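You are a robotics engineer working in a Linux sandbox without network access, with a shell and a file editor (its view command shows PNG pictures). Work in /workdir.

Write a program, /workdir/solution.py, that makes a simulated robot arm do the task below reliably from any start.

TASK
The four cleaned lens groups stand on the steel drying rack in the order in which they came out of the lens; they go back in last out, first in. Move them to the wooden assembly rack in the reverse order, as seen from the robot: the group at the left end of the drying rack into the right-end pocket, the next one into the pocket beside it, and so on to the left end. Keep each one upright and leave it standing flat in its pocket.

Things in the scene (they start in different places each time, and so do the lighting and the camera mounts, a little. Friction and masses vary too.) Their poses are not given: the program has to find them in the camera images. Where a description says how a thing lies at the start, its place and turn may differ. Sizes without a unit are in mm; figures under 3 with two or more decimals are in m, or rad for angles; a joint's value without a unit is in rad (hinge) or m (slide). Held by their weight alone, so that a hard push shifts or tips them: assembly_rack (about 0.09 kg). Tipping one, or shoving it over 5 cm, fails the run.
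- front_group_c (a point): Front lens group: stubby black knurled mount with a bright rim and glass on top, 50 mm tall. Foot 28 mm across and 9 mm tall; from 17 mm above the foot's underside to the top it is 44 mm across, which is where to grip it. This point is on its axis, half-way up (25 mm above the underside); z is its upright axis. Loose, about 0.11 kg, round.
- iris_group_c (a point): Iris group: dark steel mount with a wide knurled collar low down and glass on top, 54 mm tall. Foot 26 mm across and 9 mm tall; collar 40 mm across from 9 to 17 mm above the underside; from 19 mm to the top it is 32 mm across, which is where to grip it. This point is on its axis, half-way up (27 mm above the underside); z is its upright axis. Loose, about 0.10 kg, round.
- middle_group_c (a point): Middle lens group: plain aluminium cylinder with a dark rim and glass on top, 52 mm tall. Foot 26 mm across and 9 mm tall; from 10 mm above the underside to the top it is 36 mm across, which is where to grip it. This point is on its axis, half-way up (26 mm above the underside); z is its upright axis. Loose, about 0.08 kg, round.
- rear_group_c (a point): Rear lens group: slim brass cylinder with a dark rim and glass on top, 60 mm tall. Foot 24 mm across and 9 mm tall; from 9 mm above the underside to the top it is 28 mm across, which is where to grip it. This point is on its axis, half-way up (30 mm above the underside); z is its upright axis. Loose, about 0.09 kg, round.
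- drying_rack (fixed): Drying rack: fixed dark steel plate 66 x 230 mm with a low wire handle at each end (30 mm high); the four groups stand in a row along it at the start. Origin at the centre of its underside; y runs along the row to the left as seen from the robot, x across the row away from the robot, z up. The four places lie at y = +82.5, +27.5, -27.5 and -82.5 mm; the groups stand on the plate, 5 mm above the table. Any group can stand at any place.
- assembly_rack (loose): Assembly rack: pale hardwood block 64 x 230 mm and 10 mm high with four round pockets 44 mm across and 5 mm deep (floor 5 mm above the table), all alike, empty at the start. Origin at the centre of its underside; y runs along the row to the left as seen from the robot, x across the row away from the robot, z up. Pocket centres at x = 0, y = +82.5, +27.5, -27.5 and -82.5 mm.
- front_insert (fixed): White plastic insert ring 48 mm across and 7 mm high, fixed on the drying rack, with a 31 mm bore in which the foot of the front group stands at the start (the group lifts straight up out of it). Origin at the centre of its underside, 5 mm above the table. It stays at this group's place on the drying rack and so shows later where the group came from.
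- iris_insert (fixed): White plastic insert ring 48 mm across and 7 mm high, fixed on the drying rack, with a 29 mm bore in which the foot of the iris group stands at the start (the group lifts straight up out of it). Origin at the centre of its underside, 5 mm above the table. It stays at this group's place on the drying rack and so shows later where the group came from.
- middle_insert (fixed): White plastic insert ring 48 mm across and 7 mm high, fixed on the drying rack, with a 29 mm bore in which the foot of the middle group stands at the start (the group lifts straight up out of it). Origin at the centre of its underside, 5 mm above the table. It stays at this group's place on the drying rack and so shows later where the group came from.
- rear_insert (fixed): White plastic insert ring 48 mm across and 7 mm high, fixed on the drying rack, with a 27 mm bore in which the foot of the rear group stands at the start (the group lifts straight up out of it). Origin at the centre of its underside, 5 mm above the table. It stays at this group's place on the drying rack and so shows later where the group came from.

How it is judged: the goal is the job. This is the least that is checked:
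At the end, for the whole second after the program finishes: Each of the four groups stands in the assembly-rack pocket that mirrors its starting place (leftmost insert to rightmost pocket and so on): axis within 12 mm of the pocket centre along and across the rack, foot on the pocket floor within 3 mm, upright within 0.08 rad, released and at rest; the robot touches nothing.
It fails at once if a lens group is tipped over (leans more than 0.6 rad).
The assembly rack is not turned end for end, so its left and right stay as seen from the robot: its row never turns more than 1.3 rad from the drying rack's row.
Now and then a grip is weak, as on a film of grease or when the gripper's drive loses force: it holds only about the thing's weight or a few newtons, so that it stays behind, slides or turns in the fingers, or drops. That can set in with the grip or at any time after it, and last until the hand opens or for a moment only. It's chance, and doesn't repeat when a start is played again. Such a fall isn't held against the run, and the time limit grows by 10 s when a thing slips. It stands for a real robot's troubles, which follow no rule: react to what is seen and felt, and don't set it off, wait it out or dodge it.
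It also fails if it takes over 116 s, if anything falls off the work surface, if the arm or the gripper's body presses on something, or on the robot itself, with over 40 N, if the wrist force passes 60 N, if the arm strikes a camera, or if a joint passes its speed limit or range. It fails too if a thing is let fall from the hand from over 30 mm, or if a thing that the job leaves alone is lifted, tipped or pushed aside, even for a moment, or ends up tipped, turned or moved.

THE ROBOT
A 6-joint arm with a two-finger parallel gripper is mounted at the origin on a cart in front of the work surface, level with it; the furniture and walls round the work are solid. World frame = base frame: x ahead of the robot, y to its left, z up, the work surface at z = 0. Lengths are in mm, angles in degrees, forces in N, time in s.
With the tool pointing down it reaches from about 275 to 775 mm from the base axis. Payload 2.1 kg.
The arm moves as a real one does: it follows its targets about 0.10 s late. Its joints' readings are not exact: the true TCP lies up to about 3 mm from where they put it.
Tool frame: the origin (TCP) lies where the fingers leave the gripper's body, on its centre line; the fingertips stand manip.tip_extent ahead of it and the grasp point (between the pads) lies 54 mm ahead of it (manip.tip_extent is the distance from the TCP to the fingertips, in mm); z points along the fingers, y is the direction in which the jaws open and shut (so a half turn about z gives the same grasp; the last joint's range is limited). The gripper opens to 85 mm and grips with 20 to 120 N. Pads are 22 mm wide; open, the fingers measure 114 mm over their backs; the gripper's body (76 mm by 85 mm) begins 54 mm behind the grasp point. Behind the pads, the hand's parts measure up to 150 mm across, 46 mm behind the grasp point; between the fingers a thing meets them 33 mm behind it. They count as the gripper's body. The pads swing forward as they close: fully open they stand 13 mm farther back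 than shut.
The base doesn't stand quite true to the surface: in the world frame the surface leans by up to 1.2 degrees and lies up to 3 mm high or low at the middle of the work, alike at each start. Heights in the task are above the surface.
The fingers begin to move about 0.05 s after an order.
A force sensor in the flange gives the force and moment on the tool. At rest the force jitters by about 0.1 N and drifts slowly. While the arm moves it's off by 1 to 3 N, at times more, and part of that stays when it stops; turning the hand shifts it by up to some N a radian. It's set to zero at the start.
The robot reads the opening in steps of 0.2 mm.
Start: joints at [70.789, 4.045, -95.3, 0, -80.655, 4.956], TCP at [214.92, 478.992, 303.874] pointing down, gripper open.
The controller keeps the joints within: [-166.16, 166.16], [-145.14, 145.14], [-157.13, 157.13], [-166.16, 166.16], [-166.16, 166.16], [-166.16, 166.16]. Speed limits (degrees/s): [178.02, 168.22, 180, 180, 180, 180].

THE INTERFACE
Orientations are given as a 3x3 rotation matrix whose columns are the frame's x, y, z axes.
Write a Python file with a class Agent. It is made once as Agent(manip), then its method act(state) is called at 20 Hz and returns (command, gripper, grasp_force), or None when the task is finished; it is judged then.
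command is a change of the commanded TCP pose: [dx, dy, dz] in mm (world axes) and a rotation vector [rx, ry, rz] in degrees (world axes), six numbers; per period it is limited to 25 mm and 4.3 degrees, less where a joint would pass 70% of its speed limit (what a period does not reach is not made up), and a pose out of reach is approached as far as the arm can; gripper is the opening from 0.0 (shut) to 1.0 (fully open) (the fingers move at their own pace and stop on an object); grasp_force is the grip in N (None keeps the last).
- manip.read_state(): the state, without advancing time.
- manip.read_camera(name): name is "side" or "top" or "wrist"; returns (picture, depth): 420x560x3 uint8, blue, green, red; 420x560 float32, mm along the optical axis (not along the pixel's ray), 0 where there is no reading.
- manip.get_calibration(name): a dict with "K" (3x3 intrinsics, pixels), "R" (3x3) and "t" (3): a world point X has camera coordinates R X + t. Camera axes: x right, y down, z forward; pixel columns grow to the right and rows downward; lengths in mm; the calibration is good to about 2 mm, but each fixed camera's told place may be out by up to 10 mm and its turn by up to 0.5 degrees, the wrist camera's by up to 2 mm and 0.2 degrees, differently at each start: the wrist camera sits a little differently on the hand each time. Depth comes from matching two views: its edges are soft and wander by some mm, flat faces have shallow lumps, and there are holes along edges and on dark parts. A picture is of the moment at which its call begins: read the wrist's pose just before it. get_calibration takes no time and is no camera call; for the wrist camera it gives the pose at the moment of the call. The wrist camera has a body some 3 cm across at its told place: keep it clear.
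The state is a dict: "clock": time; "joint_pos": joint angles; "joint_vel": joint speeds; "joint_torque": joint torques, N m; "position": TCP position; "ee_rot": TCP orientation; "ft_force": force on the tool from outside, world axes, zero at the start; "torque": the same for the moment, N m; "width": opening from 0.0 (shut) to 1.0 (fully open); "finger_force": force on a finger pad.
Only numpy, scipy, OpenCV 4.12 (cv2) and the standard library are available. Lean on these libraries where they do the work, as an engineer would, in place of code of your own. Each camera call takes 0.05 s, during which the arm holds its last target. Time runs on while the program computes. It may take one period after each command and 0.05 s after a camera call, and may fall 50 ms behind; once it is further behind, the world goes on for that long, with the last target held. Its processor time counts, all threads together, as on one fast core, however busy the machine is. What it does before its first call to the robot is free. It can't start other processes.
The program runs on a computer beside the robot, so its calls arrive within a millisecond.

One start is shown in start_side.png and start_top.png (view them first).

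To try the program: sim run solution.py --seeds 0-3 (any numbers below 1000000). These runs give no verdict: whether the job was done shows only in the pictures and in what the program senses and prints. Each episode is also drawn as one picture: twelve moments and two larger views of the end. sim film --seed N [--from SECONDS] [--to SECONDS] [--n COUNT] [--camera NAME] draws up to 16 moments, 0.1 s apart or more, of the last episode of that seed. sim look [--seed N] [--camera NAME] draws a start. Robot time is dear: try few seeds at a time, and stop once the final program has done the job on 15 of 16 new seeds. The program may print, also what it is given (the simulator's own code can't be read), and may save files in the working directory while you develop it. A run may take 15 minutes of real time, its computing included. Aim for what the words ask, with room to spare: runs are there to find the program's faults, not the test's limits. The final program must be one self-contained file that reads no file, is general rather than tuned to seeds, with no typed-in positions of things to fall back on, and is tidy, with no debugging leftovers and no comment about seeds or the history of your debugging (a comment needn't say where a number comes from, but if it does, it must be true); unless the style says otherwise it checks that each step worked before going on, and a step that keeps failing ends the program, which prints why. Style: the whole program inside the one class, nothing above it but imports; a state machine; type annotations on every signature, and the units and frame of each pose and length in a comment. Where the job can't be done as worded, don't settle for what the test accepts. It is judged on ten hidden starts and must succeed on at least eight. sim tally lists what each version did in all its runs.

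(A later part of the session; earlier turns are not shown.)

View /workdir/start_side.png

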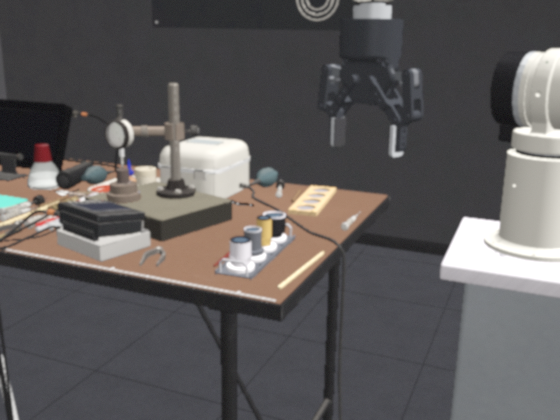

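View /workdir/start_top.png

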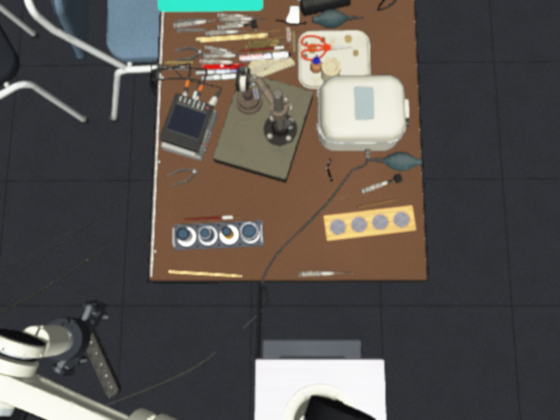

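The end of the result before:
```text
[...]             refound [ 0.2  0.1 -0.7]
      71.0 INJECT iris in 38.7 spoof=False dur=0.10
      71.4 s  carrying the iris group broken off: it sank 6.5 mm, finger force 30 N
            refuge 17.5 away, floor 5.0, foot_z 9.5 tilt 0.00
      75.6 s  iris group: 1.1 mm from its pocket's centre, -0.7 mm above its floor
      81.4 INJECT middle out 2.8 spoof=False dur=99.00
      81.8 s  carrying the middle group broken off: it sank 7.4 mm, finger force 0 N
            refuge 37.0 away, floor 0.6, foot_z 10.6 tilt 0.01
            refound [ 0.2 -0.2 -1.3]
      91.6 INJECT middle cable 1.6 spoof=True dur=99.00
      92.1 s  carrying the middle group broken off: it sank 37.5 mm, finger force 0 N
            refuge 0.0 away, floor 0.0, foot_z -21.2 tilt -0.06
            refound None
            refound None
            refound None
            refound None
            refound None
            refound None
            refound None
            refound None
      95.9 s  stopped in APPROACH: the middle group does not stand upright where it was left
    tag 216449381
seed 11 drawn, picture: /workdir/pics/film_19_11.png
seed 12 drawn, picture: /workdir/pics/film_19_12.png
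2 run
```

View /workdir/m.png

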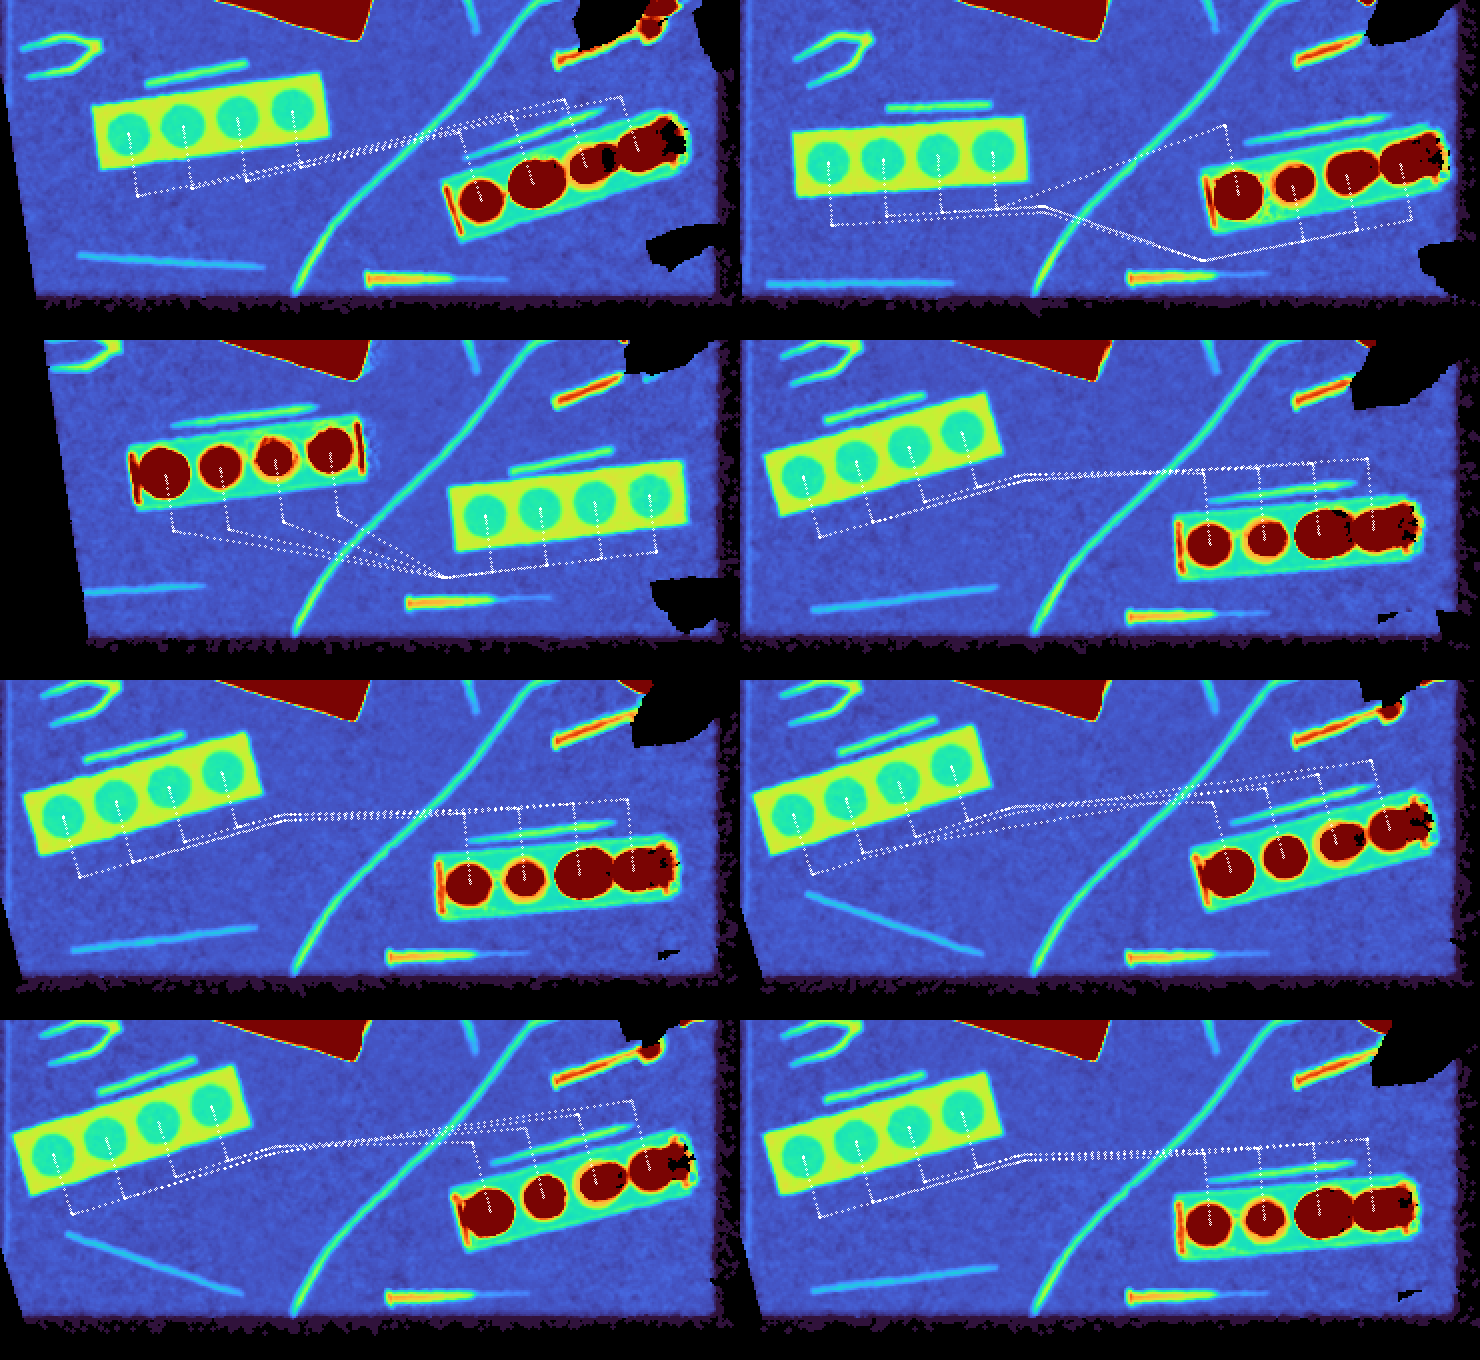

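```bash
cd /workdir; sed -n 1,440p solution.py
```

```bash
cd /workdir; sed -n '441,$p' solution.py; awk 'length>100{print FILENAME": "FNR}' solution.py; python3 -m pyflakes solution.py
```

```text
import itertools
from dataclasses import dataclass
from typing import Any, Callable, Generator

import cv2
import numpy as np
from numpy.typing import ArrayLike
from scipy import ndimage
from scipy.optimize import linear_sum_assignment
from scipy.spatial.distance import cdist
from scipy.spatial.transform import Rotation


class Agent:
    """Moves four lens groups from the drying rack to the assembly rack in reverse order.

    States: LOCATE -> SURVEY -> (APPROACH -> GRIP -> CARRY -> SET_DOWN -> INSPECT)* -> DONE.
    CARRY goes by way of RESCUE when the group slips. Each state is a generator that yields one
    command per period and returns the name of the next state.

    A group is carried a few mm above whatever lies below it, along a lane beside the racks
    and with the jaws in the direction of travel. If it slips, it lands on its foot while still
    between the pads, and is stood on a level spot and gripped afresh.

    Lengths are in mm, angles in rad, forces in N and times in s.
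    Surface frame: the world frame, tilted and raised so that the work surface is z = 0.
    A hand pose is (x, y, z, yaw): the TCP in the surface frame with the fingers along -z, and the
    heading of the tool's x axis. A rack pose is (x, y, yaw) in the surface frame.
    """

    Step = Generator[np.ndarray, None, Any]

    class Failure(Exception):
        """A step cannot be completed; the message says why."""

    @dataclass
    class Group:
        name: str
        diameter: float                   # mm, where it is gripped
        height: float                     # mm
        foot: np.ndarray | None = None    # centre of its underside as last seen; mm, surface frame
        yaw: float = 0.0                  # hand heading to grip it there; rad, surface frame
        place: int = 0                    # index into PLACES of its insert on the drying rack
        tries: int = 0
        placed: bool = False

    # Racks; mm, in each rack's own frame.
    PLACES = (82.5, 27.5, -27.5, -82.5)
    RACK_HALF_LENGTH = 115.0
    PLATE_HALF_WIDTH = 33.0
    BLOCK_HALF_WIDTH = 32.0
    BLOCK_HEIGHT = 10.0
    POCKET_RADIUS = 22.0
    INSERT_RADIUS = 24.0
    INSERT_TOP = 12.0
    HANDLE_HEIGHT = 30.0
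    HANDLE_Y = 112.0
    SEAT_HEIGHT = 5.0                     # of the pocket floors and of the drying plate
    FOOT_RADIUS = 14.0                    # of the widest foot
    COLLAR_RADIUS = 20.0                  # of the iris group's collar

    # Robot.
    PERIOD = 0.05                         # s
    REACH = (275.0, 775.0)                # mm from the base axis
    JAW_SPAN = 85.0                       # mm
    HAND_RADIUS = 85.0                    # mm round the tool's axis, wrist camera included
    TURN_STEP = np.radians(4.0)           # rad per period
    GRIP_FORCE = 30.0                     # N

    # Handling; heights in mm above the surface unless said otherwise.
    TIP_ABOVE_FOOT = 22.0                 # mm from a held group's underside up to the fingertips
    JAW_MARGIN = 16.0                     # mm by which the open jaws exceed a group's diameter
    HOVER_Z = 160.0                       # of the TCP: the fingertips clear all groups
    VIEW_Z = 250.0                        # of the TCP: the wrist camera sees a whole rack
    CLEARANCE = 6.0                       # mm between a carried foot and what it passes over
    LANES = (-51.0, -57.0, -63.0, 57.0, 72.0)   # x of the lanes beside a rack; mm, rack frame
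    CARRY_SPEED = 130.0                   # mm/s
    LEVEL = 2.0                           # mm by which level ground may seem uneven
    SLIP_DEPTH = 2.5                      # mm a group may sink in the fingers
    SLIP_TILT = 0.10                      # rad it may turn in them
    BUMP_FORCE = 12.0                     # N
    TOUCH_FORCE = 3.0                     # N
    PLACE_TOLERANCE = 5.0                 # mm between a placed group's axis and the pocket centre
    MAX_TRIES = 5

    # Height maps cover x = 0..800 and y = -800..800 mm of the surface frame.
    MAP_CORNER = np.array([0.0, -800.0])
    MAP_SIZE = np.array([800.0, 1600.0])
    GROUND_CELL = 2.0                     # mm

    def __init__(self, manip: Any) -> None:
        cv2.setNumThreads(1)
        self.manip = manip
        self.groups = [self.Group("front", 44.0, 50.0), self.Group("iris", 32.0, 54.0),
                       self.Group("middle", 36.0, 52.0), self.Group("rear", 28.0, 60.0)]
        self.group = self.groups[0]       # the one being moved
        self.axes = np.eye(3)             # surface frame's axes in the world frame
        self.origin = np.zeros(3)         # surface frame's origin; mm, world frame
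        self.camera_error = np.zeros(3)   # of the wrist camera's told place; mm, tool frame
        self.drying = np.zeros(3)         # rack pose
        self.assembly = np.zeros(3)       # rack pose
        self.clutter = np.zeros((0, 0))   # height map of the bench; mm, surface frame
        self.highest = np.zeros((0, 0))   # map of the ground's top under a foot; mm, surface frame
        self.unevenness = np.zeros((0, 0))   # map of its range of heights under a foot; mm
        self.openness = np.zeros((0, 0))  # map of the distance to tall clutter; mm
        self.route = np.zeros((0, 4))     # hand poses that carry the group to its pocket
        self.pose = np.zeros(4)           # commanded hand pose
        self.sent: tuple[np.ndarray, Rotation] | None = None   # commanded TCP; mm, world frame
        self.opening = self.JAW_SPAN      # commanded; mm
        self.gripped_at = np.zeros(2)     # top face's depth (mm) and slope (rad); tool frame
        self.sunk = 0.0                   # mm the held group has slid down since it was gripped
        self.floor = 0.0                  # height at which it will be set down; mm, surface frame
        self.obstructed: list[np.ndarray] = []   # xy where it would not go down; mm, surface frame
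        self.state: dict[str, Any] = {}
        self.machine = self._run()

    def act(self, state: dict[str, Any]) -> tuple[np.ndarray, float, float] | None:
        self.state = state
        command = next(self.machine, None)
        if command is None:
            return None
        return command, self.opening / self.JAW_SPAN, self.GRIP_FORCE

    # ------------------------------------------------------------------ states

    def _run(self) -> Step:
        states = {"LOCATE": self._locate, "SURVEY": self._survey, "APPROACH": self._approach,
                  "GRIP": self._grip, "CARRY": self._carry, "RESCUE": self._rescue,
                  "SET_DOWN": self._set_down, "INSPECT": self._inspect}
        name = "LOCATE"
        try:
            while name != "DONE":
                name = yield from states[name]()
            self._say("done: all four groups stand in their pockets")
        except self.Failure as failure:
            self._say(f"stopped in {name}: {failure}")

    def _locate(self) -> Step:
        """Finds both racks roughly with the top camera."""
        self.sent = self.state["position"].copy(), Rotation.from_matrix(self.state["ee_rot"])
        heading = self.state["ee_rot"][:, 0]
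        self.pose = np.append(self.state["position"], np.arctan2(heading[1], heading[0]))
        yaws = np.radians(np.arange(-60.0, 61.0, 3.0))
        for _ in range(self.MAX_TRIES):
            points, brightness = self._capture("top")
            heights = self._height_map(self._levelled(points), 4.0)
            self.drying, tall = self._match((heights - 25.0) / 20.0, 4.0, self._row_pattern, yaws)
            bench = self._in_reach(points)
            paleness = self._mean_map(points[bench, :2], brightness[bench], 4.0)
            paleness = np.clip(4.0 * (paleness / np.nanmedian(paleness) - 1.3), -1.0, 1.0)
            raised = np.clip(heights / self.SEAT_HEIGHT - 1.0, -1.0, 1.0)
            other = (heights > 2 * self.BLOCK_HEIGHT) | self._covered(self.drying, 4.0, 5.0)
            wood = np.where(other, -1.0, (paleness + raised) / 2)
            self.assembly, flat = self._match(wood, 4.0, self._block_pattern, yaws)
            if tall > 0.65 and flat > 0.4:
                return "SURVEY"
            yield from self._wait(0.2)
        raise self.Failure("the top camera does not show both racks")

    def _survey(self) -> Step:
        """Measures the surface, the racks, the groups and the clutter with the wrist camera."""
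        views = []
        for rack in (self.assembly, (self.assembly + self.drying) / 2, self.drying):
            yield from self._go_view(rack)
            views.append(self._look())
        self._calibrate_camera(views[-1])
        shift = self._hand_axes() @ self.camera_error
        views = [self._to_world(view - shift) for view in views]
        slope_x, slope_y, level = self._fit_surface(np.vstack(views))
        self.axes = Rotation.from_rotvec([slope_y, -slope_x, 0.0]).as_matrix()
        self.origin = np.array([0.0, 0.0, level])
        views = [self._to_surface(view) for view in views]
        self.clutter = self._height_map(np.vstack([self._levelled(view) for view in views]),
                                        self.GROUND_CELL)
        for attempt in range(self.MAX_TRIES):
            if self._measure_assembly(views[0]) and self._identify_groups(views[-1]):
                return self._next_group()
            for index, rack in ((0, self.assembly), (-1, self.drying)):
                yield from self._go_view(rack, 15.0 * (attempt + 1))
                views[index] = self._look()
        raise self.Failure("the wrist camera does not show the assembly rack and all four groups")

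    def _approach(self) -> Step:
        """Hovers over the group, measures where it stands and plans its route."""
        group = self.group
        group.tries += 1
        if group.tries > self.MAX_TRIES:
            raise self.Failure(f"the {group.name} group is not in its pocket "
                               f"after {self.MAX_TRIES} tries")
        self.opening = self.JAW_SPAN
        yield from self._move([[*group.foot[:2], self.HOVER_Z, group.yaw]], 300.0)
        yield from self._settle()
        for _ in range(self.MAX_TRIES):
            foot = self._find_group(self._look(), group, group.foot[:2])
            if foot is not None:
                group.foot = foot
                self.route = self._plan_route()
                return "GRIP"
            yield from self._wait(0.2)
        raise self.Failure(f"the {group.name} group does not stand upright where it was left")

    def _grip(self) -> Step:
        """Lowers the fingers round the group, closes them and checks the hold."""
        group = self.group
        self.opening = group.diameter + self.JAW_MARGIN
        self.sunk, self.obstructed = 0.0, []
        above = [*group.foot[:2], self.HOVER_Z - 10.0, group.yaw]
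        grasp = [*group.foot[:2], self._tcp_z(group.foot[2]), group.yaw]
        if (yield from self._move([above, grasp], 90.0, guarded=True)):
            yield from self._settle()
            yield from self._close()
            held = self._held_top()
            if held is not None and self._grip_is_firm():
                self.gripped_at = held
                return "CARRY"
        self._say(f"no proper hold on the {group.name} group: "
                  f"finger force {self.state['finger_force']:.0f} N")
        yield from self._release()
        return "APPROACH"

    def _carry(self) -> Step:
        """Lifts the group just clear and takes it along the lane to above its pocket."""
        for waypoints, speed in ((self.route[:1], 60.0), (self.route[1:], self.CARRY_SPEED)):
            if not (yield from self._move(waypoints, speed, guarded=True, holding=True)):
                return "RESCUE"
            yield from self._wait(0.1)
            if not (self._grip_is_firm() and self._group_sits_well()):
                return "RESCUE"
        self.floor = self.SEAT_HEIGHT
        return "SET_DOWN"

    def _rescue(self) -> Step:
        """After a slip or a bump, takes the group to the nearest spot where it can stand."""
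        yield from self._wait(0.25)
        self._group_sits_well()
        self._say(f"carrying the {self.group.name} group broken off: it sank {self.sunk:.1f} mm, "
                  f"finger force {self.state['finger_force']:.0f} N")
        spot, self.floor = self._refuge()
        if np.linalg.norm(spot - self.pose[:2]) > 0.3:
            yield from self._move([[*spot, *self.pose[2:]]], 40.0, guarded=True)
            yield from self._wait(0.2)
            self._group_sits_well()
        return "SET_DOWN"

    def _set_down(self) -> Step:
        """Lowers the group until it bears on the floor below it, and lets go."""
        start = self.pose
        contact = self._tcp_z(self.floor) + self.sunk
        rest = self.state["ft_force"][2]
        while self.pose[2] > contact - 3.0:
            if self.state["ft_force"][2] - rest > self.TOUCH_FORCE:
                yield self._command(np.array([*start[:2], self._hand_position()[2], start[3]]))
                break
            step = np.clip((self.pose[2] - contact - 2.0) / 5.0, 0.3, 1.5)
            yield self._command(self.pose - [0.0, 0.0, step, 0.0])
        if self.pose[2] > contact + 3.5:
            self.obstructed.append(start[:2])
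            if len(self.obstructed) >= self.MAX_TRIES:
                raise self.Failure(f"the {self.group.name} group keeps landing on something")
            yield from self._move([start], 40.0)
            return "RESCUE"
        self.group.foot, self.group.yaw = np.array([*start[:2], self.floor]), start[3]
        yield from self._release()
        x, y = self._to_rack(self.assembly, start[:2])
        by_rack = abs(x) < max(self.LANES) + 10.0 and abs(y) < self.RACK_HALF_LENGTH
        return "INSPECT" if by_rack else "APPROACH"

    def _inspect(self) -> Step:
        """Measures the assembly rack again and checks every group that should be in it."""
        due = [group for group in self.groups
               if np.linalg.norm(group.foot[:2] - self._pocket(group)) < self.POCKET_RADIUS]
        for attempt in range(self.MAX_TRIES):
            yield from self._go_view(self.assembly, 15.0 * attempt)
            view = self._look()
            if self._measure_assembly(view):
                feet = [self._find_group(view, group, self._pocket(group)) for group in due]
                if all(foot is not None for foot in feet):
                    break
        else:
            raise self.Failure("the assembly rack, or a group set into it, is not seen standing")
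        surface = self._fit_surface(view)
        for group, foot in zip(due, feet):
            off = np.linalg.norm(foot[:2] - self._pocket(group))
            proud = foot[2] - surface @ [*foot[:2], 1.0] - self.SEAT_HEIGHT
            group.foot = foot
            group.placed = off < self.PLACE_TOLERANCE and abs(proud) < 2.0
            if group is self.group or not group.placed:
                self._say(f"{group.name} group: {off:.1f} mm from its pocket's centre, "
                          f"{proud:+.1f} mm above its floor")
        return self._next_group() if self.group.placed else "APPROACH"

    def _next_group(self) -> str:
        """Takes up the group from farthest left that is not in its pocket, if there is one."""
        waiting = [group for group in self.groups if not group.placed]
        if not waiting:
            return "DONE"
        self.group = min(waiting, key=lambda group: group.place)
        return "APPROACH"

    def _say(self, message: str) -> None:
        print(f"{self.state['clock']:6.1f} s  {message}")

    # ------------------------------------------------------------------ planning

    def _pocket(self, group: Group) -> np.ndarray:
        """Centre of the pocket that mirrors the group's insert; mm, surface frame."""
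        return self._from_rack(self.assembly, 0.0, -self.PLACES[group.place])

    def _tcp_z(self, foot_z: float) -> float:
        """TCP height that puts a soundly held group's foot at foot_z; mm, surface frame."""
        return foot_z + self.TIP_ABOVE_FOOT + self.manip.tip_extent - 1.5

    def _update_ground(self) -> None:
        """Maps the ground under a foot, with both racks drawn in empty, and the tall clutter."""
        xy = self._cell_centres(self.GROUND_CELL)
        ground = self.clutter.astype(np.float32)
        tall = ground > self.HANDLE_HEIGHT
        for rack, model in ((self.drying, self._plate_height), (self.assembly, self._block_height)):
            near = self._covered(rack, self.GROUND_CELL, 20.0)
            heights = model(*self._to_rack(rack, xy[near]))
            ground[near] = np.where(heights > 0, heights, ground[near])
            tall &= ~near
        size = 2 * round((self.FOOT_RADIUS + 2.0) / self.GROUND_CELL) + 1
        foot = cv2.getStructuringElement(cv2.MORPH_ELLIPSE, (size, size))
        # Ground that was not seen counts as both raised and uneven.
        self.highest = cv2.dilate(np.nan_to_num(ground, nan=self.BLOCK_HEIGHT), foot)
        self.unevenness = self.highest - cv2.erode(np.nan_to_num(ground, nan=-20.0), foot)
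        self.openness = self.GROUND_CELL * cv2.distanceTransform(np.uint8(~tall), cv2.DIST_L2, 5)

    def _at(self, layer: np.ndarray, spots: np.ndarray) -> np.ndarray:
        """A ground map's value at each xy; mm, surface frame."""
        cells = (spots - self.MAP_CORNER) / self.GROUND_CELL - 0.5
        return ndimage.map_coordinates(layer, cells.T, order=0, mode="nearest")

    def _room(self, spots: np.ndarray) -> np.ndarray:
        """The held group's gap to the others and to the handles at each xy; mm, surface frame."""
        posts = [(group.foot[:2], max(group.diameter / 2, self.COLLAR_RADIUS))
                 for group in self.groups if group is not self.group]
        posts += [(self._from_rack(self.drying, x, side * self.HANDLE_Y), 2.0)
                  for x in np.linspace(-26.0, 26.0, 7) for side in (-1, 1)]
        centres, radii = map(np.array, zip(*posts))
        own = max(self.group.diameter / 2, self.COLLAR_RADIUS)
        return (cdist(spots, centres) - radii).min(axis=1) - own

    def _ways_out(self, rack: np.ndarray, y: float, other: np.ndarray) -> list[list[np.ndarray]]:
        """Ways from a rack's place y into a lane and on towards the other rack pose.

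        Each is a list of xy; mm, surface frame.
        """
        end = np.copysign(self.RACK_HALF_LENGTH + 15.0, self._to_rack(rack, other[:2])[1])
        ways = []
        for lane in self.LANES:
            turn = self._from_rack(rack, lane, y)
            ways += [[turn], [turn, self._from_rack(rack, lane, end)]]
        return ways

    def _candidate_tracks(self) -> list[list[np.ndarray]]:
        """Ways from the group to its pocket, each a list of xy; mm, surface frame."""
        here, pocket = self.group.foot[:2], self._pocket(self.group)
        if np.linalg.norm(here - pocket) < self.BLOCK_HALF_WIDTH:
            return [[here, pocket]]
        x, y = self._to_rack(self.drying, here)
        exits = self._ways_out(self.drying, y, self.assembly)
        if abs(x) > self.PLATE_HALF_WIDTH or abs(y) > self.RACK_HALF_LENGTH:
            exits += [[]] + [way[1:] for way in exits if len(way) > 1]
        entries = self._ways_out(self.assembly, -self.PLACES[self.group.place], self.drying)
        return [[here, *leave, *enter[::-1], pocket] for leave in exits for enter in entries]

    def _poses_along(self, track: list[np.ndarray]) -> np.ndarray:
        """Hand poses that carry the group low along a track, the jaws in line with each leg."""
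        stops = [(track[0], self.group.yaw)]
        for start, end in itertools.pairwise(track):
            leg, yaw = end - start, stops[-1][1]
            if end is track[-1]:
                yaw = self.assembly[2] + np.pi / 2
            elif np.linalg.norm(leg) > 15.0 and abs(leg @ [np.cos(yaw), np.sin(yaw)]) > 5.0:
                yaw = np.arctan2(leg[1], leg[0]) % np.pi - np.pi / 2
            stops += [(start, yaw), (end, yaw)]
        legs = [self._at(self.highest, np.linspace(a, b, 60)).max()
                for (a, _), (b, _) in itertools.pairwise(stops)]
        heights = np.maximum([0.0] + legs, legs + [0.0]) + self.CLEARANCE
        return np.array([[*xy, self._tcp_z(height), yaw]
                         for (xy, yaw), height in zip(stops, heights)])

    def _plan_route(self) -> np.ndarray:
        """The clear route that is quickest and least over uneven ground, as hand poses."""
        self._update_ground()
        options = []
        for track in self._candidate_tracks():
            route = self._poses_along(track)
            path = self._sample(route, self.CARRY_SPEED)[:, :2]
            room, openness = self._room(path), self._at(self.openness, path)
            # No more clearance is asked of the way than its ends have.
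            if (room.min() > min(5.0, room[0] - 1.0)
                    and openness.min() > min(self.HAND_RADIUS, *openness[[0, -1]] - 5.0)
                    and route[:, 2].max() < self._tcp_z(self.HANDLE_HEIGHT)):
                risk = np.clip(self._at(self.unevenness, path) - self.LEVEL, 0.0, 4.0)
                options.append((len(path) + 4.0 * risk.sum(), route))
        if not options:
            raise self.Failure(f"there is no clear way for the {self.group.name} group")
        return min(options, key=lambda option: option[0])[1]

    def _refuge(self) -> tuple[np.ndarray, float]:
        """A near, level spot that the held group reaches along the jaws without climbing.

        Returns its xy and its height; mm, surface frame.
        """
        here, stood, pocket = self.pose[:2], self.group.foot, self._pocket(self.group)
        foot_z = self.pose[2] - self._tcp_z(0.0) - self.sunk
        if not self.obstructed:
            left_behind = foot_z < stood[2] + 3.0
            if np.linalg.norm(here - stood[:2]) < (15.0 if left_behind else 2.5):
                return stood[:2], stood[2]
            if np.linalg.norm(here - pocket) < self.POCKET_RADIUS and foot_z > 3.0:
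                return pocket, self.SEAT_HEIGHT
        jaws = np.array([np.sin(self.pose[3]), -np.cos(self.pose[3])])
        steps = np.arange(0.0, 90.0)
        options = []
        for direction in (jaws, -jaws):
            spots = here + steps[:, None] * direction
            height, unevenness = self._at(self.highest, spots), self._at(self.unevenness, spots)
            blocked = (steps > 5.0) & ((height > foot_z + 2.5) | (self._room(spots) < 2.0))
            # A dragged foot trails the hand, so the last few mm have to be level too.
            unevenness = ndimage.maximum_filter1d(unevenness, 7, origin=2, mode="nearest")
            cost = steps + 30.0 * np.maximum(unevenness - self.LEVEL, 0.0)
            for xy in self.obstructed:
                cost += 500.0 * (np.linalg.norm(spots - xy, axis=1) < 25.0)
            best = np.argmin(np.where(np.logical_or.accumulate(blocked), np.inf, cost))
            options.append((cost[best], spots[best], min(height[best], max(foot_z, 0.0))))
        return min(options, key=lambda option: option[0])[1:]

    # ------------------------------------------------------------------ motion

    def _command(self, pose: np.ndarray) -> np.ndarray:
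        """Makes a hand pose the target. Returns the change; mm and degrees, world frame."""
        cos, sin = np.cos(pose[3]), np.sin(pose[3])
        position = self._to_world(pose[:3])
        turn = Rotation.from_matrix(self.axes @ [[cos, sin, 0], [sin, -cos, 0], [0, 0, -1]])
        shift = position - self.sent[0]
        spin = (turn * self.sent[1].inv()).as_rotvec(degrees=True)
```

```text
        self.pose, self.sent = pose, (position, turn)
        return np.concatenate([shift, spin])

    def _sample(self, poses: np.ndarray, speed: float) -> np.ndarray:
        """A hand pose for each period through poses at speed (mm/s), with rounded corners."""
        legs = np.diff(poses, axis=0)
        periods = np.maximum(np.linalg.norm(legs[:, :3], axis=1) / (speed * self.PERIOD),
                             abs(legs[:, 3]) / self.TURN_STEP)
        times = np.append(0.0, np.cumsum(periods + 1e-6))
        ramp = 3
        ticks = np.arange(1 - ramp, np.ceil(times[-1]) + ramp + 1)
        path = np.column_stack([np.interp(ticks, times, column) for column in poses.T])
        return ndimage.uniform_filter1d(path, 2 * ramp + 1, axis=0, mode="nearest")

    def _move(self, waypoints: ArrayLike, speed: float, guarded: bool = False,
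              holding: bool = False) -> Step:
        """Goes through hand poses at speed (mm/s; less when holding, as pictures take time).

        Returns False, having stopped, if a guarded move bumps or the hold on the group fails.
        """
        path = self._sample(np.vstack([self.pose, waypoints]), speed)
        forces = [self.state["ft_force"]]
        for index, pose in enumerate(path):
            yield self._command(pose)
            forces.append(self.state["ft_force"])
            push = (forces[-1] - forces[-10:][0]) @ self.axes
            if guarded and np.linalg.norm(push) > self.BUMP_FORCE:
                clear = self._hand_position() + 4.0 * push / np.linalg.norm(push)
                yield self._command(np.append(clear, pose[3]))
                return False
            if holding and not (self._grip_is_firm() and (index % 2 == 0
                                                          or self._group_sits_well())):
                return False
        return True

    def _go_view(self, rack: np.ndarray, higher: float = 0.0) -> Step:
        """Brings the wrist camera to rest over a rack pose, higher (mm) than usual if asked."""
        xy = self._from_rack(rack, 0.0, -20.0)
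        yield from self._move([[*xy, self.VIEW_Z + higher, rack[2] + np.pi / 2]], 300.0)
        yield from self._wait(0.35)

    def _wait(self, duration: float) -> Step:
        for _ in range(round(duration / self.PERIOD)):
            yield np.zeros(6)

    def _settle(self) -> Step:
        """Lets the arm come to rest and takes out what it lacks of its target."""
        yield from self._wait(0.25)
        error = self.sent[0] - self.state["position"]
        if np.linalg.norm(error) > 0.4:
            yield np.append(np.clip(error, -5.0, 5.0), np.zeros(3))
            yield from self._wait(0.2)

    def _close(self) -> Step:
        self.opening = 0.0
        yield from self._wait(0.5)

    def _release(self) -> Step:
        """Opens the jaws clear of the group and raises the hand straight up."""
        self.opening = self.group.diameter + self.JAW_MARGIN
        yield from self._wait(0.4)
        yield from self._move([[*self.pose[:2], self.HOVER_Z, self.pose[3]]], 120.0)
        self.opening = self.JAW_SPAN

    # ------------------------------------------------------------------ frames

    def _to_surface(self, points: np.ndarray) -> np.ndarray:
        """World frame to surface frame; mm."""
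        return (points - self.origin) @ self.axes

    def _to_world(self, points: np.ndarray) -> np.ndarray:
        """Surface frame to world frame; mm."""
        return points @ self.axes.T + self.origin

    def _hand_position(self) -> np.ndarray:
        """Measured TCP; mm, surface frame."""
        return self._to_surface(self.state["position"])

    def _hand_axes(self) -> np.ndarray:
        """Measured tool axes in the surface frame."""
        return self.axes.T @ self.state["ee_rot"]

    def _to_tool(self, points: np.ndarray) -> np.ndarray:
        """Surface frame to tool frame; mm."""
        return (points - self._hand_position()) @ self._hand_axes()

    @staticmethod
    def _from_rack(rack: np.ndarray, x: float, y: float) -> np.ndarray:
        """A rack's frame to xy in the surface frame; mm."""
        cos, sin = np.cos(rack[2]), np.sin(rack[2])
        return rack[:2] + [cos * x - sin * y, sin * x + cos * y]

    @staticmethod
    def _to_rack(rack: np.ndarray, xy: np.ndarray) -> tuple[np.ndarray, np.ndarray]:
        """xy in the surface frame to x and y in a rack's frame; mm."""
        cos, sin = np.cos(rack[2]), np.sin(rack[2])
        offset = xy - rack[:2]
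        return offset @ [cos, sin], offset @ [-sin, cos]

    # ------------------------------------------------------------------ vision

    def _capture(self, camera: str, stride: int = 1) -> tuple[np.ndarray, np.ndarray]:
        """Takes a picture. Returns its points (n x 3; mm, surface frame) and their brightness."""
        self.state = self.manip.read_state()
        calibration = self.manip.get_calibration(camera)
        picture, depth = (image[::stride, ::stride] for image in self.manip.read_camera(camera))
        # Readings right beside something much nearer are smeared between the two.
        nearest = cv2.erode(np.where(depth > 0, depth, np.float32(1e6)), np.ones((9, 9), np.uint8))
        rows, columns = np.nonzero((depth > 0) & (depth - nearest < 80.0))
        pixels = np.column_stack([columns * stride, rows * stride, np.ones(len(rows))])
        points = pixels @ np.linalg.inv(calibration["K"]).T * depth[rows, columns, None]
        points = self._to_surface((points - calibration["t"]) @ calibration["R"])
        return points, picture[rows, columns].mean(axis=1)

    def _look(self, stride: int = 1) -> np.ndarray:
        """The points (n x 3) that the wrist camera sees now; mm, surface frame."""
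        return self._capture("wrist", stride)[0] - self._hand_axes() @ self.camera_error

    def _calibrate_camera(self, view: np.ndarray) -> None:
        """Takes the camera's error along the jaws from the open pads, which are symmetric."""
        x, y, z = self._to_tool(view).T
        half_span = self.state["width"] * self.JAW_SPAN / 2
        pads = (abs(x) < 7.0) & (abs(z - 42.0) < 12.0) & (abs(abs(y) - half_span) < 4.0)
        faces = y[pads & (y < 0)], y[pads & (y > 0)]
        if min(map(len, faces)) > 30:
            self.camera_error[1] += np.mean([np.median(face) for face in faces])

    def _in_reach(self, points: np.ndarray) -> np.ndarray:
        """Which points (mm, surface frame) are on the bench in reach, and below the hand."""
        radius, z = np.hypot(points[:, 0], points[:, 1]), points[:, 2]
        return (radius > self.REACH[0]) & (radius < self.REACH[1]) & (z > -30.0) & (z < 100.0)

    def _fit_surface(self, points: np.ndarray) -> np.ndarray:
        """Plane (a, b, c) of the work surface, z = a x + b y + c; mm, frame of the points."""
        near = points[self._in_reach(points) & (points[:, 2] < 30.0)][::7]
        if len(near) < 300:
            raise self.Failure("the work surface is not in view")
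        design = np.column_stack([near[:, :2], np.ones(len(near))])
        plane = np.array([0.0, 0.0, np.median(near[:, 2])])
        for band in (10.0, 6.0, 4.0, 3.0, 2.0, 2.0):
            inliers = abs(near[:, 2] - design @ plane) < band
            plane = np.linalg.lstsq(design[inliers], near[inliers, 2], rcond=None)[0]
        return plane

    def _levelled(self, points: np.ndarray) -> np.ndarray:
        """The points in reach, z their height above the surface seen there; mm, surface frame."""
        slope_x, slope_y, level = self._fit_surface(points)
        x, y, z = points[self._in_reach(points)].T
        return np.column_stack([x, y, z - slope_x * x - slope_y * y - level])

    def _mean_map(self, xy: np.ndarray, values: np.ndarray, cell: float) -> np.ndarray:
        """Mean of the values at xy (mm, surface frame) per cell, indexed [x, y]; NaN if none."""
        shape = (self.MAP_SIZE / cell).astype(int)
        cells = np.floor((xy - self.MAP_CORNER) / cell).astype(int)
        keep = ((cells >= 0) & (cells < shape)).all(axis=1)
        flat = np.ravel_multi_index(cells[keep].T, shape)
        total, count = (
            cv2.GaussianBlur(np.bincount(flat, weights, shape.prod()).reshape(shape)
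                             .astype(np.float32), (3, 3), 0)
            for weights in (values[keep], None))
        return np.where(count > 0.1, total / np.maximum(count, 0.1), np.nan)

    def _height_map(self, points: np.ndarray, cell: float) -> np.ndarray:
        """Map of the points' mean height; mm, surface frame."""
        return self._mean_map(points[:, :2], points[:, 2], cell)

    def _cell_centres(self, cell: float) -> np.ndarray:
        """xy of every cell of a map; mm, surface frame."""
        indices = np.indices((self.MAP_SIZE / cell).astype(int))
        return self.MAP_CORNER + (np.moveaxis(indices, 0, -1) + 0.5) * cell

    def _covered(self, rack: np.ndarray, cell: float, margin: float) -> np.ndarray:
        """Map of the cells within a margin (mm) of a rack standing at a rack pose."""
        x, y = self._to_rack(rack, self._cell_centres(cell))
        return (abs(x) < self.PLATE_HALF_WIDTH + margin) & (abs(y) < self.RACK_HALF_LENGTH + margin)

    def _from_places(self, x: np.ndarray, y: np.ndarray) -> np.ndarray:
        """Distance from the nearest of a rack's four places; mm, rack frame."""
        return np.hypot(x, np.min([abs(y - place) for place in self.PLACES], axis=0))

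    def _plate_height(self, x: np.ndarray, y: np.ndarray) -> np.ndarray:
        """Height of the empty drying rack; mm, rack frame."""
        on_plate = (abs(x) < self.PLATE_HALF_WIDTH) & (abs(y) < self.RACK_HALF_LENGTH)
        radial = self._from_places(x, y)
        on_insert = (radial > self.FOOT_RADIUS) & (radial < self.INSERT_RADIUS)
        return on_plate * np.select([abs(y) > self.HANDLE_Y - 3.0, on_insert],
                                    [self.HANDLE_HEIGHT, self.INSERT_TOP], self.SEAT_HEIGHT)

    def _block_height(self, x: np.ndarray, y: np.ndarray) -> np.ndarray:
        """Height of the empty assembly rack; mm, rack frame."""
        on_block = (abs(x) < self.BLOCK_HALF_WIDTH) & (abs(y) < self.RACK_HALF_LENGTH)
        in_pocket = self._from_places(x, y) < self.POCKET_RADIUS
        return on_block * np.where(in_pocket, self.SEAT_HEIGHT, self.BLOCK_HEIGHT)

    def _block_pattern(self, x: np.ndarray, y: np.ndarray) -> np.ndarray:
        """+1 on the assembly rack's top, 0 in its pockets, -1 round it; mm, rack frame."""
        near = (abs(x) < self.BLOCK_HALF_WIDTH + 10.0) & (abs(y) < self.RACK_HALF_LENGTH + 10.0)
        return near * (self._block_height(x, y) / self.SEAT_HEIGHT - 1.0)

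    def _row_pattern(self, x: np.ndarray, y: np.ndarray) -> np.ndarray:
        """Positive on four groups in a row, negative round them; mm, rack frame."""
        radial = self._from_places(x, y)
        return 1.0 * (radial < 14.0) - 0.25 * ((radial > 25.0) & (radial < 40.0))

    def _match(self, evidence: np.ndarray, cell: float,
               pattern: Callable[[np.ndarray, np.ndarray], np.ndarray], yaws: np.ndarray,
               near: np.ndarray | None = None) -> tuple[np.ndarray, float]:
        """Rack pose at which a pattern best fits a map of evidence, and the fit (1 is perfect).

        If near (xy; mm, surface frame) is given, only the 40 mm round it are searched.
        """
        half = round(135.0 / cell)
        image = np.pad(np.nan_to_num(np.clip(evidence, -1.0, 1.0)), half).astype(np.float32)
        first = np.zeros(2, int)
        if near is not None:
            first = np.maximum((near - 40.0 - self.MAP_CORNER) // cell, 0).astype(int)
            last = first + round(80.0 / cell) + 2 * half + 1
            image = image[first[0]:last[0], first[1]:last[1]]
        grid = np.mgrid[-half:half + 1, -half:half + 1] * cell
        upright = pattern(*grid).astype(np.float32)
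        fits = []
        for yaw in yaws:
            turn = cv2.getRotationMatrix2D((half, half), np.degrees(yaw), 1.0)
            template = cv2.warpAffine(upright, turn, upright.shape)
            _, score, _, peak = cv2.minMaxLoc(cv2.matchTemplate(image, template, cv2.TM_CCORR))
            xy = self.MAP_CORNER + (first + peak[::-1] + 0.5) * cell
            fits.append((np.append(xy, yaw), score / abs(upright).sum()))
        return max(fits, key=lambda fit: fit[1])

    def _measure_assembly(self, view: np.ndarray) -> bool:
        """Updates the assembly rack's pose from a wrist view; False if it is not seen there."""
        points = self._levelled(view)
        heights = self._height_map(points[points[:, 2] < self.BLOCK_HEIGHT + 4.0], 1.0)
        pose = self.assembly
        for span, step in ((15.0, 3.0), (2.0, 0.5)):
            yaws = pose[2] + np.radians(np.arange(-span, span + step / 2, step))
            pose, fit = self._match(heights / 5.0 - 1.0, 1.0, self._block_pattern, yaws, pose[:2])
        if fit > 0.5:
            self.assembly = pose
        return fit > 0.5

    def _top_faces(self, view: np.ndarray) -> list[tuple[np.ndarray, float]]:
        """Centre and diameter of each round, level face at a group's height; mm, surface frame."""
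        points = view[(view[:, 2] > 42.0) & (view[:, 2] < 80.0)]
        points = points[np.linalg.norm(points[:, :2] - self.pose[:2], axis=1) < 160.0]
        if len(points) == 0:
            return []
        cells = ((points[:, :2] - points[:, :2].min(axis=0)) / 2.0).astype(int)
        occupied = np.zeros(cells.max(axis=0) + 1, bool)
        occupied[tuple(cells.T)] = True
        labels, count = ndimage.label(ndimage.binary_opening(np.pad(occupied, 1), np.ones((3, 3))))
        blob_of = ndimage.grey_dilation(labels, 3)[tuple(cells.T + 1)]
        faces = []
        for label in range(1, count + 1):
            blob = points[blob_of == label]
            face = blob[abs(blob[:, 2] - np.percentile(blob[:, 2], 70)) < 2.5]
            if len(face) < 100:
                continue
            outline = cv2.convexHull(face[:, :2].astype(np.float32))
            moments = cv2.moments(outline)
            diameter = 2 * np.sqrt(moments["m00"] / np.pi)
            if diameter > max(22.0, 0.88 * 2 * cv2.minEnclosingCircle(outline)[1]):
                centre = np.array([moments["m10"], moments["m01"]]) / moments["m00"]
                faces.append((np.append(centre, np.percentile(face[:, 2], 85)),
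                              diameter + 1.5))   # the depth has holes along the rim
        return faces

    def _find_group(self, view: np.ndarray, group: Group, near: np.ndarray) -> np.ndarray | None:
        """The group's foot if it stands upright within 30 mm of xy near; mm, surface frame."""
        feet = [top - [0.0, 0.0, group.height] for top, diameter in self._top_faces(view)
                if np.linalg.norm(top[:2] - near) < 30.0 and abs(diameter - group.diameter) < 4.0]
        return min(feet, key=lambda foot: np.linalg.norm(foot[:2] - near), default=None)

    def _identify_groups(self, view: np.ndarray) -> bool:
        """Tells the groups on the drying rack apart by size; False unless all four are seen."""
        faces = [(top, diameter) for top, diameter in self._top_faces(view)
                 if self._from_places(*self._to_rack(self.drying, top[:2])) < 40.0]
        if len(faces) != len(self.groups):
            return False
        faces.sort(key=lambda face: -self._to_rack(self.drying, face[0][:2])[1])
        tops = np.array([top for top, _ in faces])
        row = np.array(self.PLACES) @ tops[:, :2]
        self.drying = np.append(tops[:, :2].mean(axis=0), np.arctan2(-row[0], row[1]))
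        misfit = np.array([[np.hypot(diameter - group.diameter,
                                     top[2] - self.SEAT_HEIGHT - group.height)
                            for top, diameter in faces] for group in self.groups])
        chosen = linear_sum_assignment(misfit)
        for group, place in zip(self.groups, chosen[1]):
            group.place, group.yaw = place, self.drying[2] + np.pi / 2
            group.foot = tops[place] - [0.0, 0.0, group.height]
        return misfit[chosen].max() < 5.0

    def _held_top(self) -> np.ndarray | None:
        """Depth (mm) and slope (rad) of the top face between the fingers; tool frame."""
        x, y, z = self._to_tool(self._look(3)).T
        inside = (np.hypot(x, y) < 0.36 * self.group.diameter) & (z > 22.0) & (z < 85.0)
        if inside.sum() < 40:
            return None
        inside &= abs(z - np.median(z[inside])) < 5.0
        if inside.sum() < 40:
            return None
        slope, depth = np.polyfit(x[inside], z[inside], 1)
        return np.array([depth, np.arctan(slope)])

    def _grip_is_firm(self) -> bool:
        """Whether the pads press on the group as hard as they should, and at its diameter."""
        width = self.state["width"] * self.JAW_SPAN
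        return (self.state["finger_force"] > self.GRIP_FORCE / 2
                and abs(width - self.group.diameter) < 3.0)

    def _group_sits_well(self) -> bool:
        """Looks at the held group and notes how far it has sunk; False if it has slipped."""
        held = self._held_top()
        if held is None:
            self.sunk = self.pose[2] - self._tcp_z(0.0)
            return False
        self.sunk, tilt = held - self.gripped_at
        return abs(self.sunk) < self.SLIP_DEPTH and abs(tilt) < self.SLIP_TILT
```

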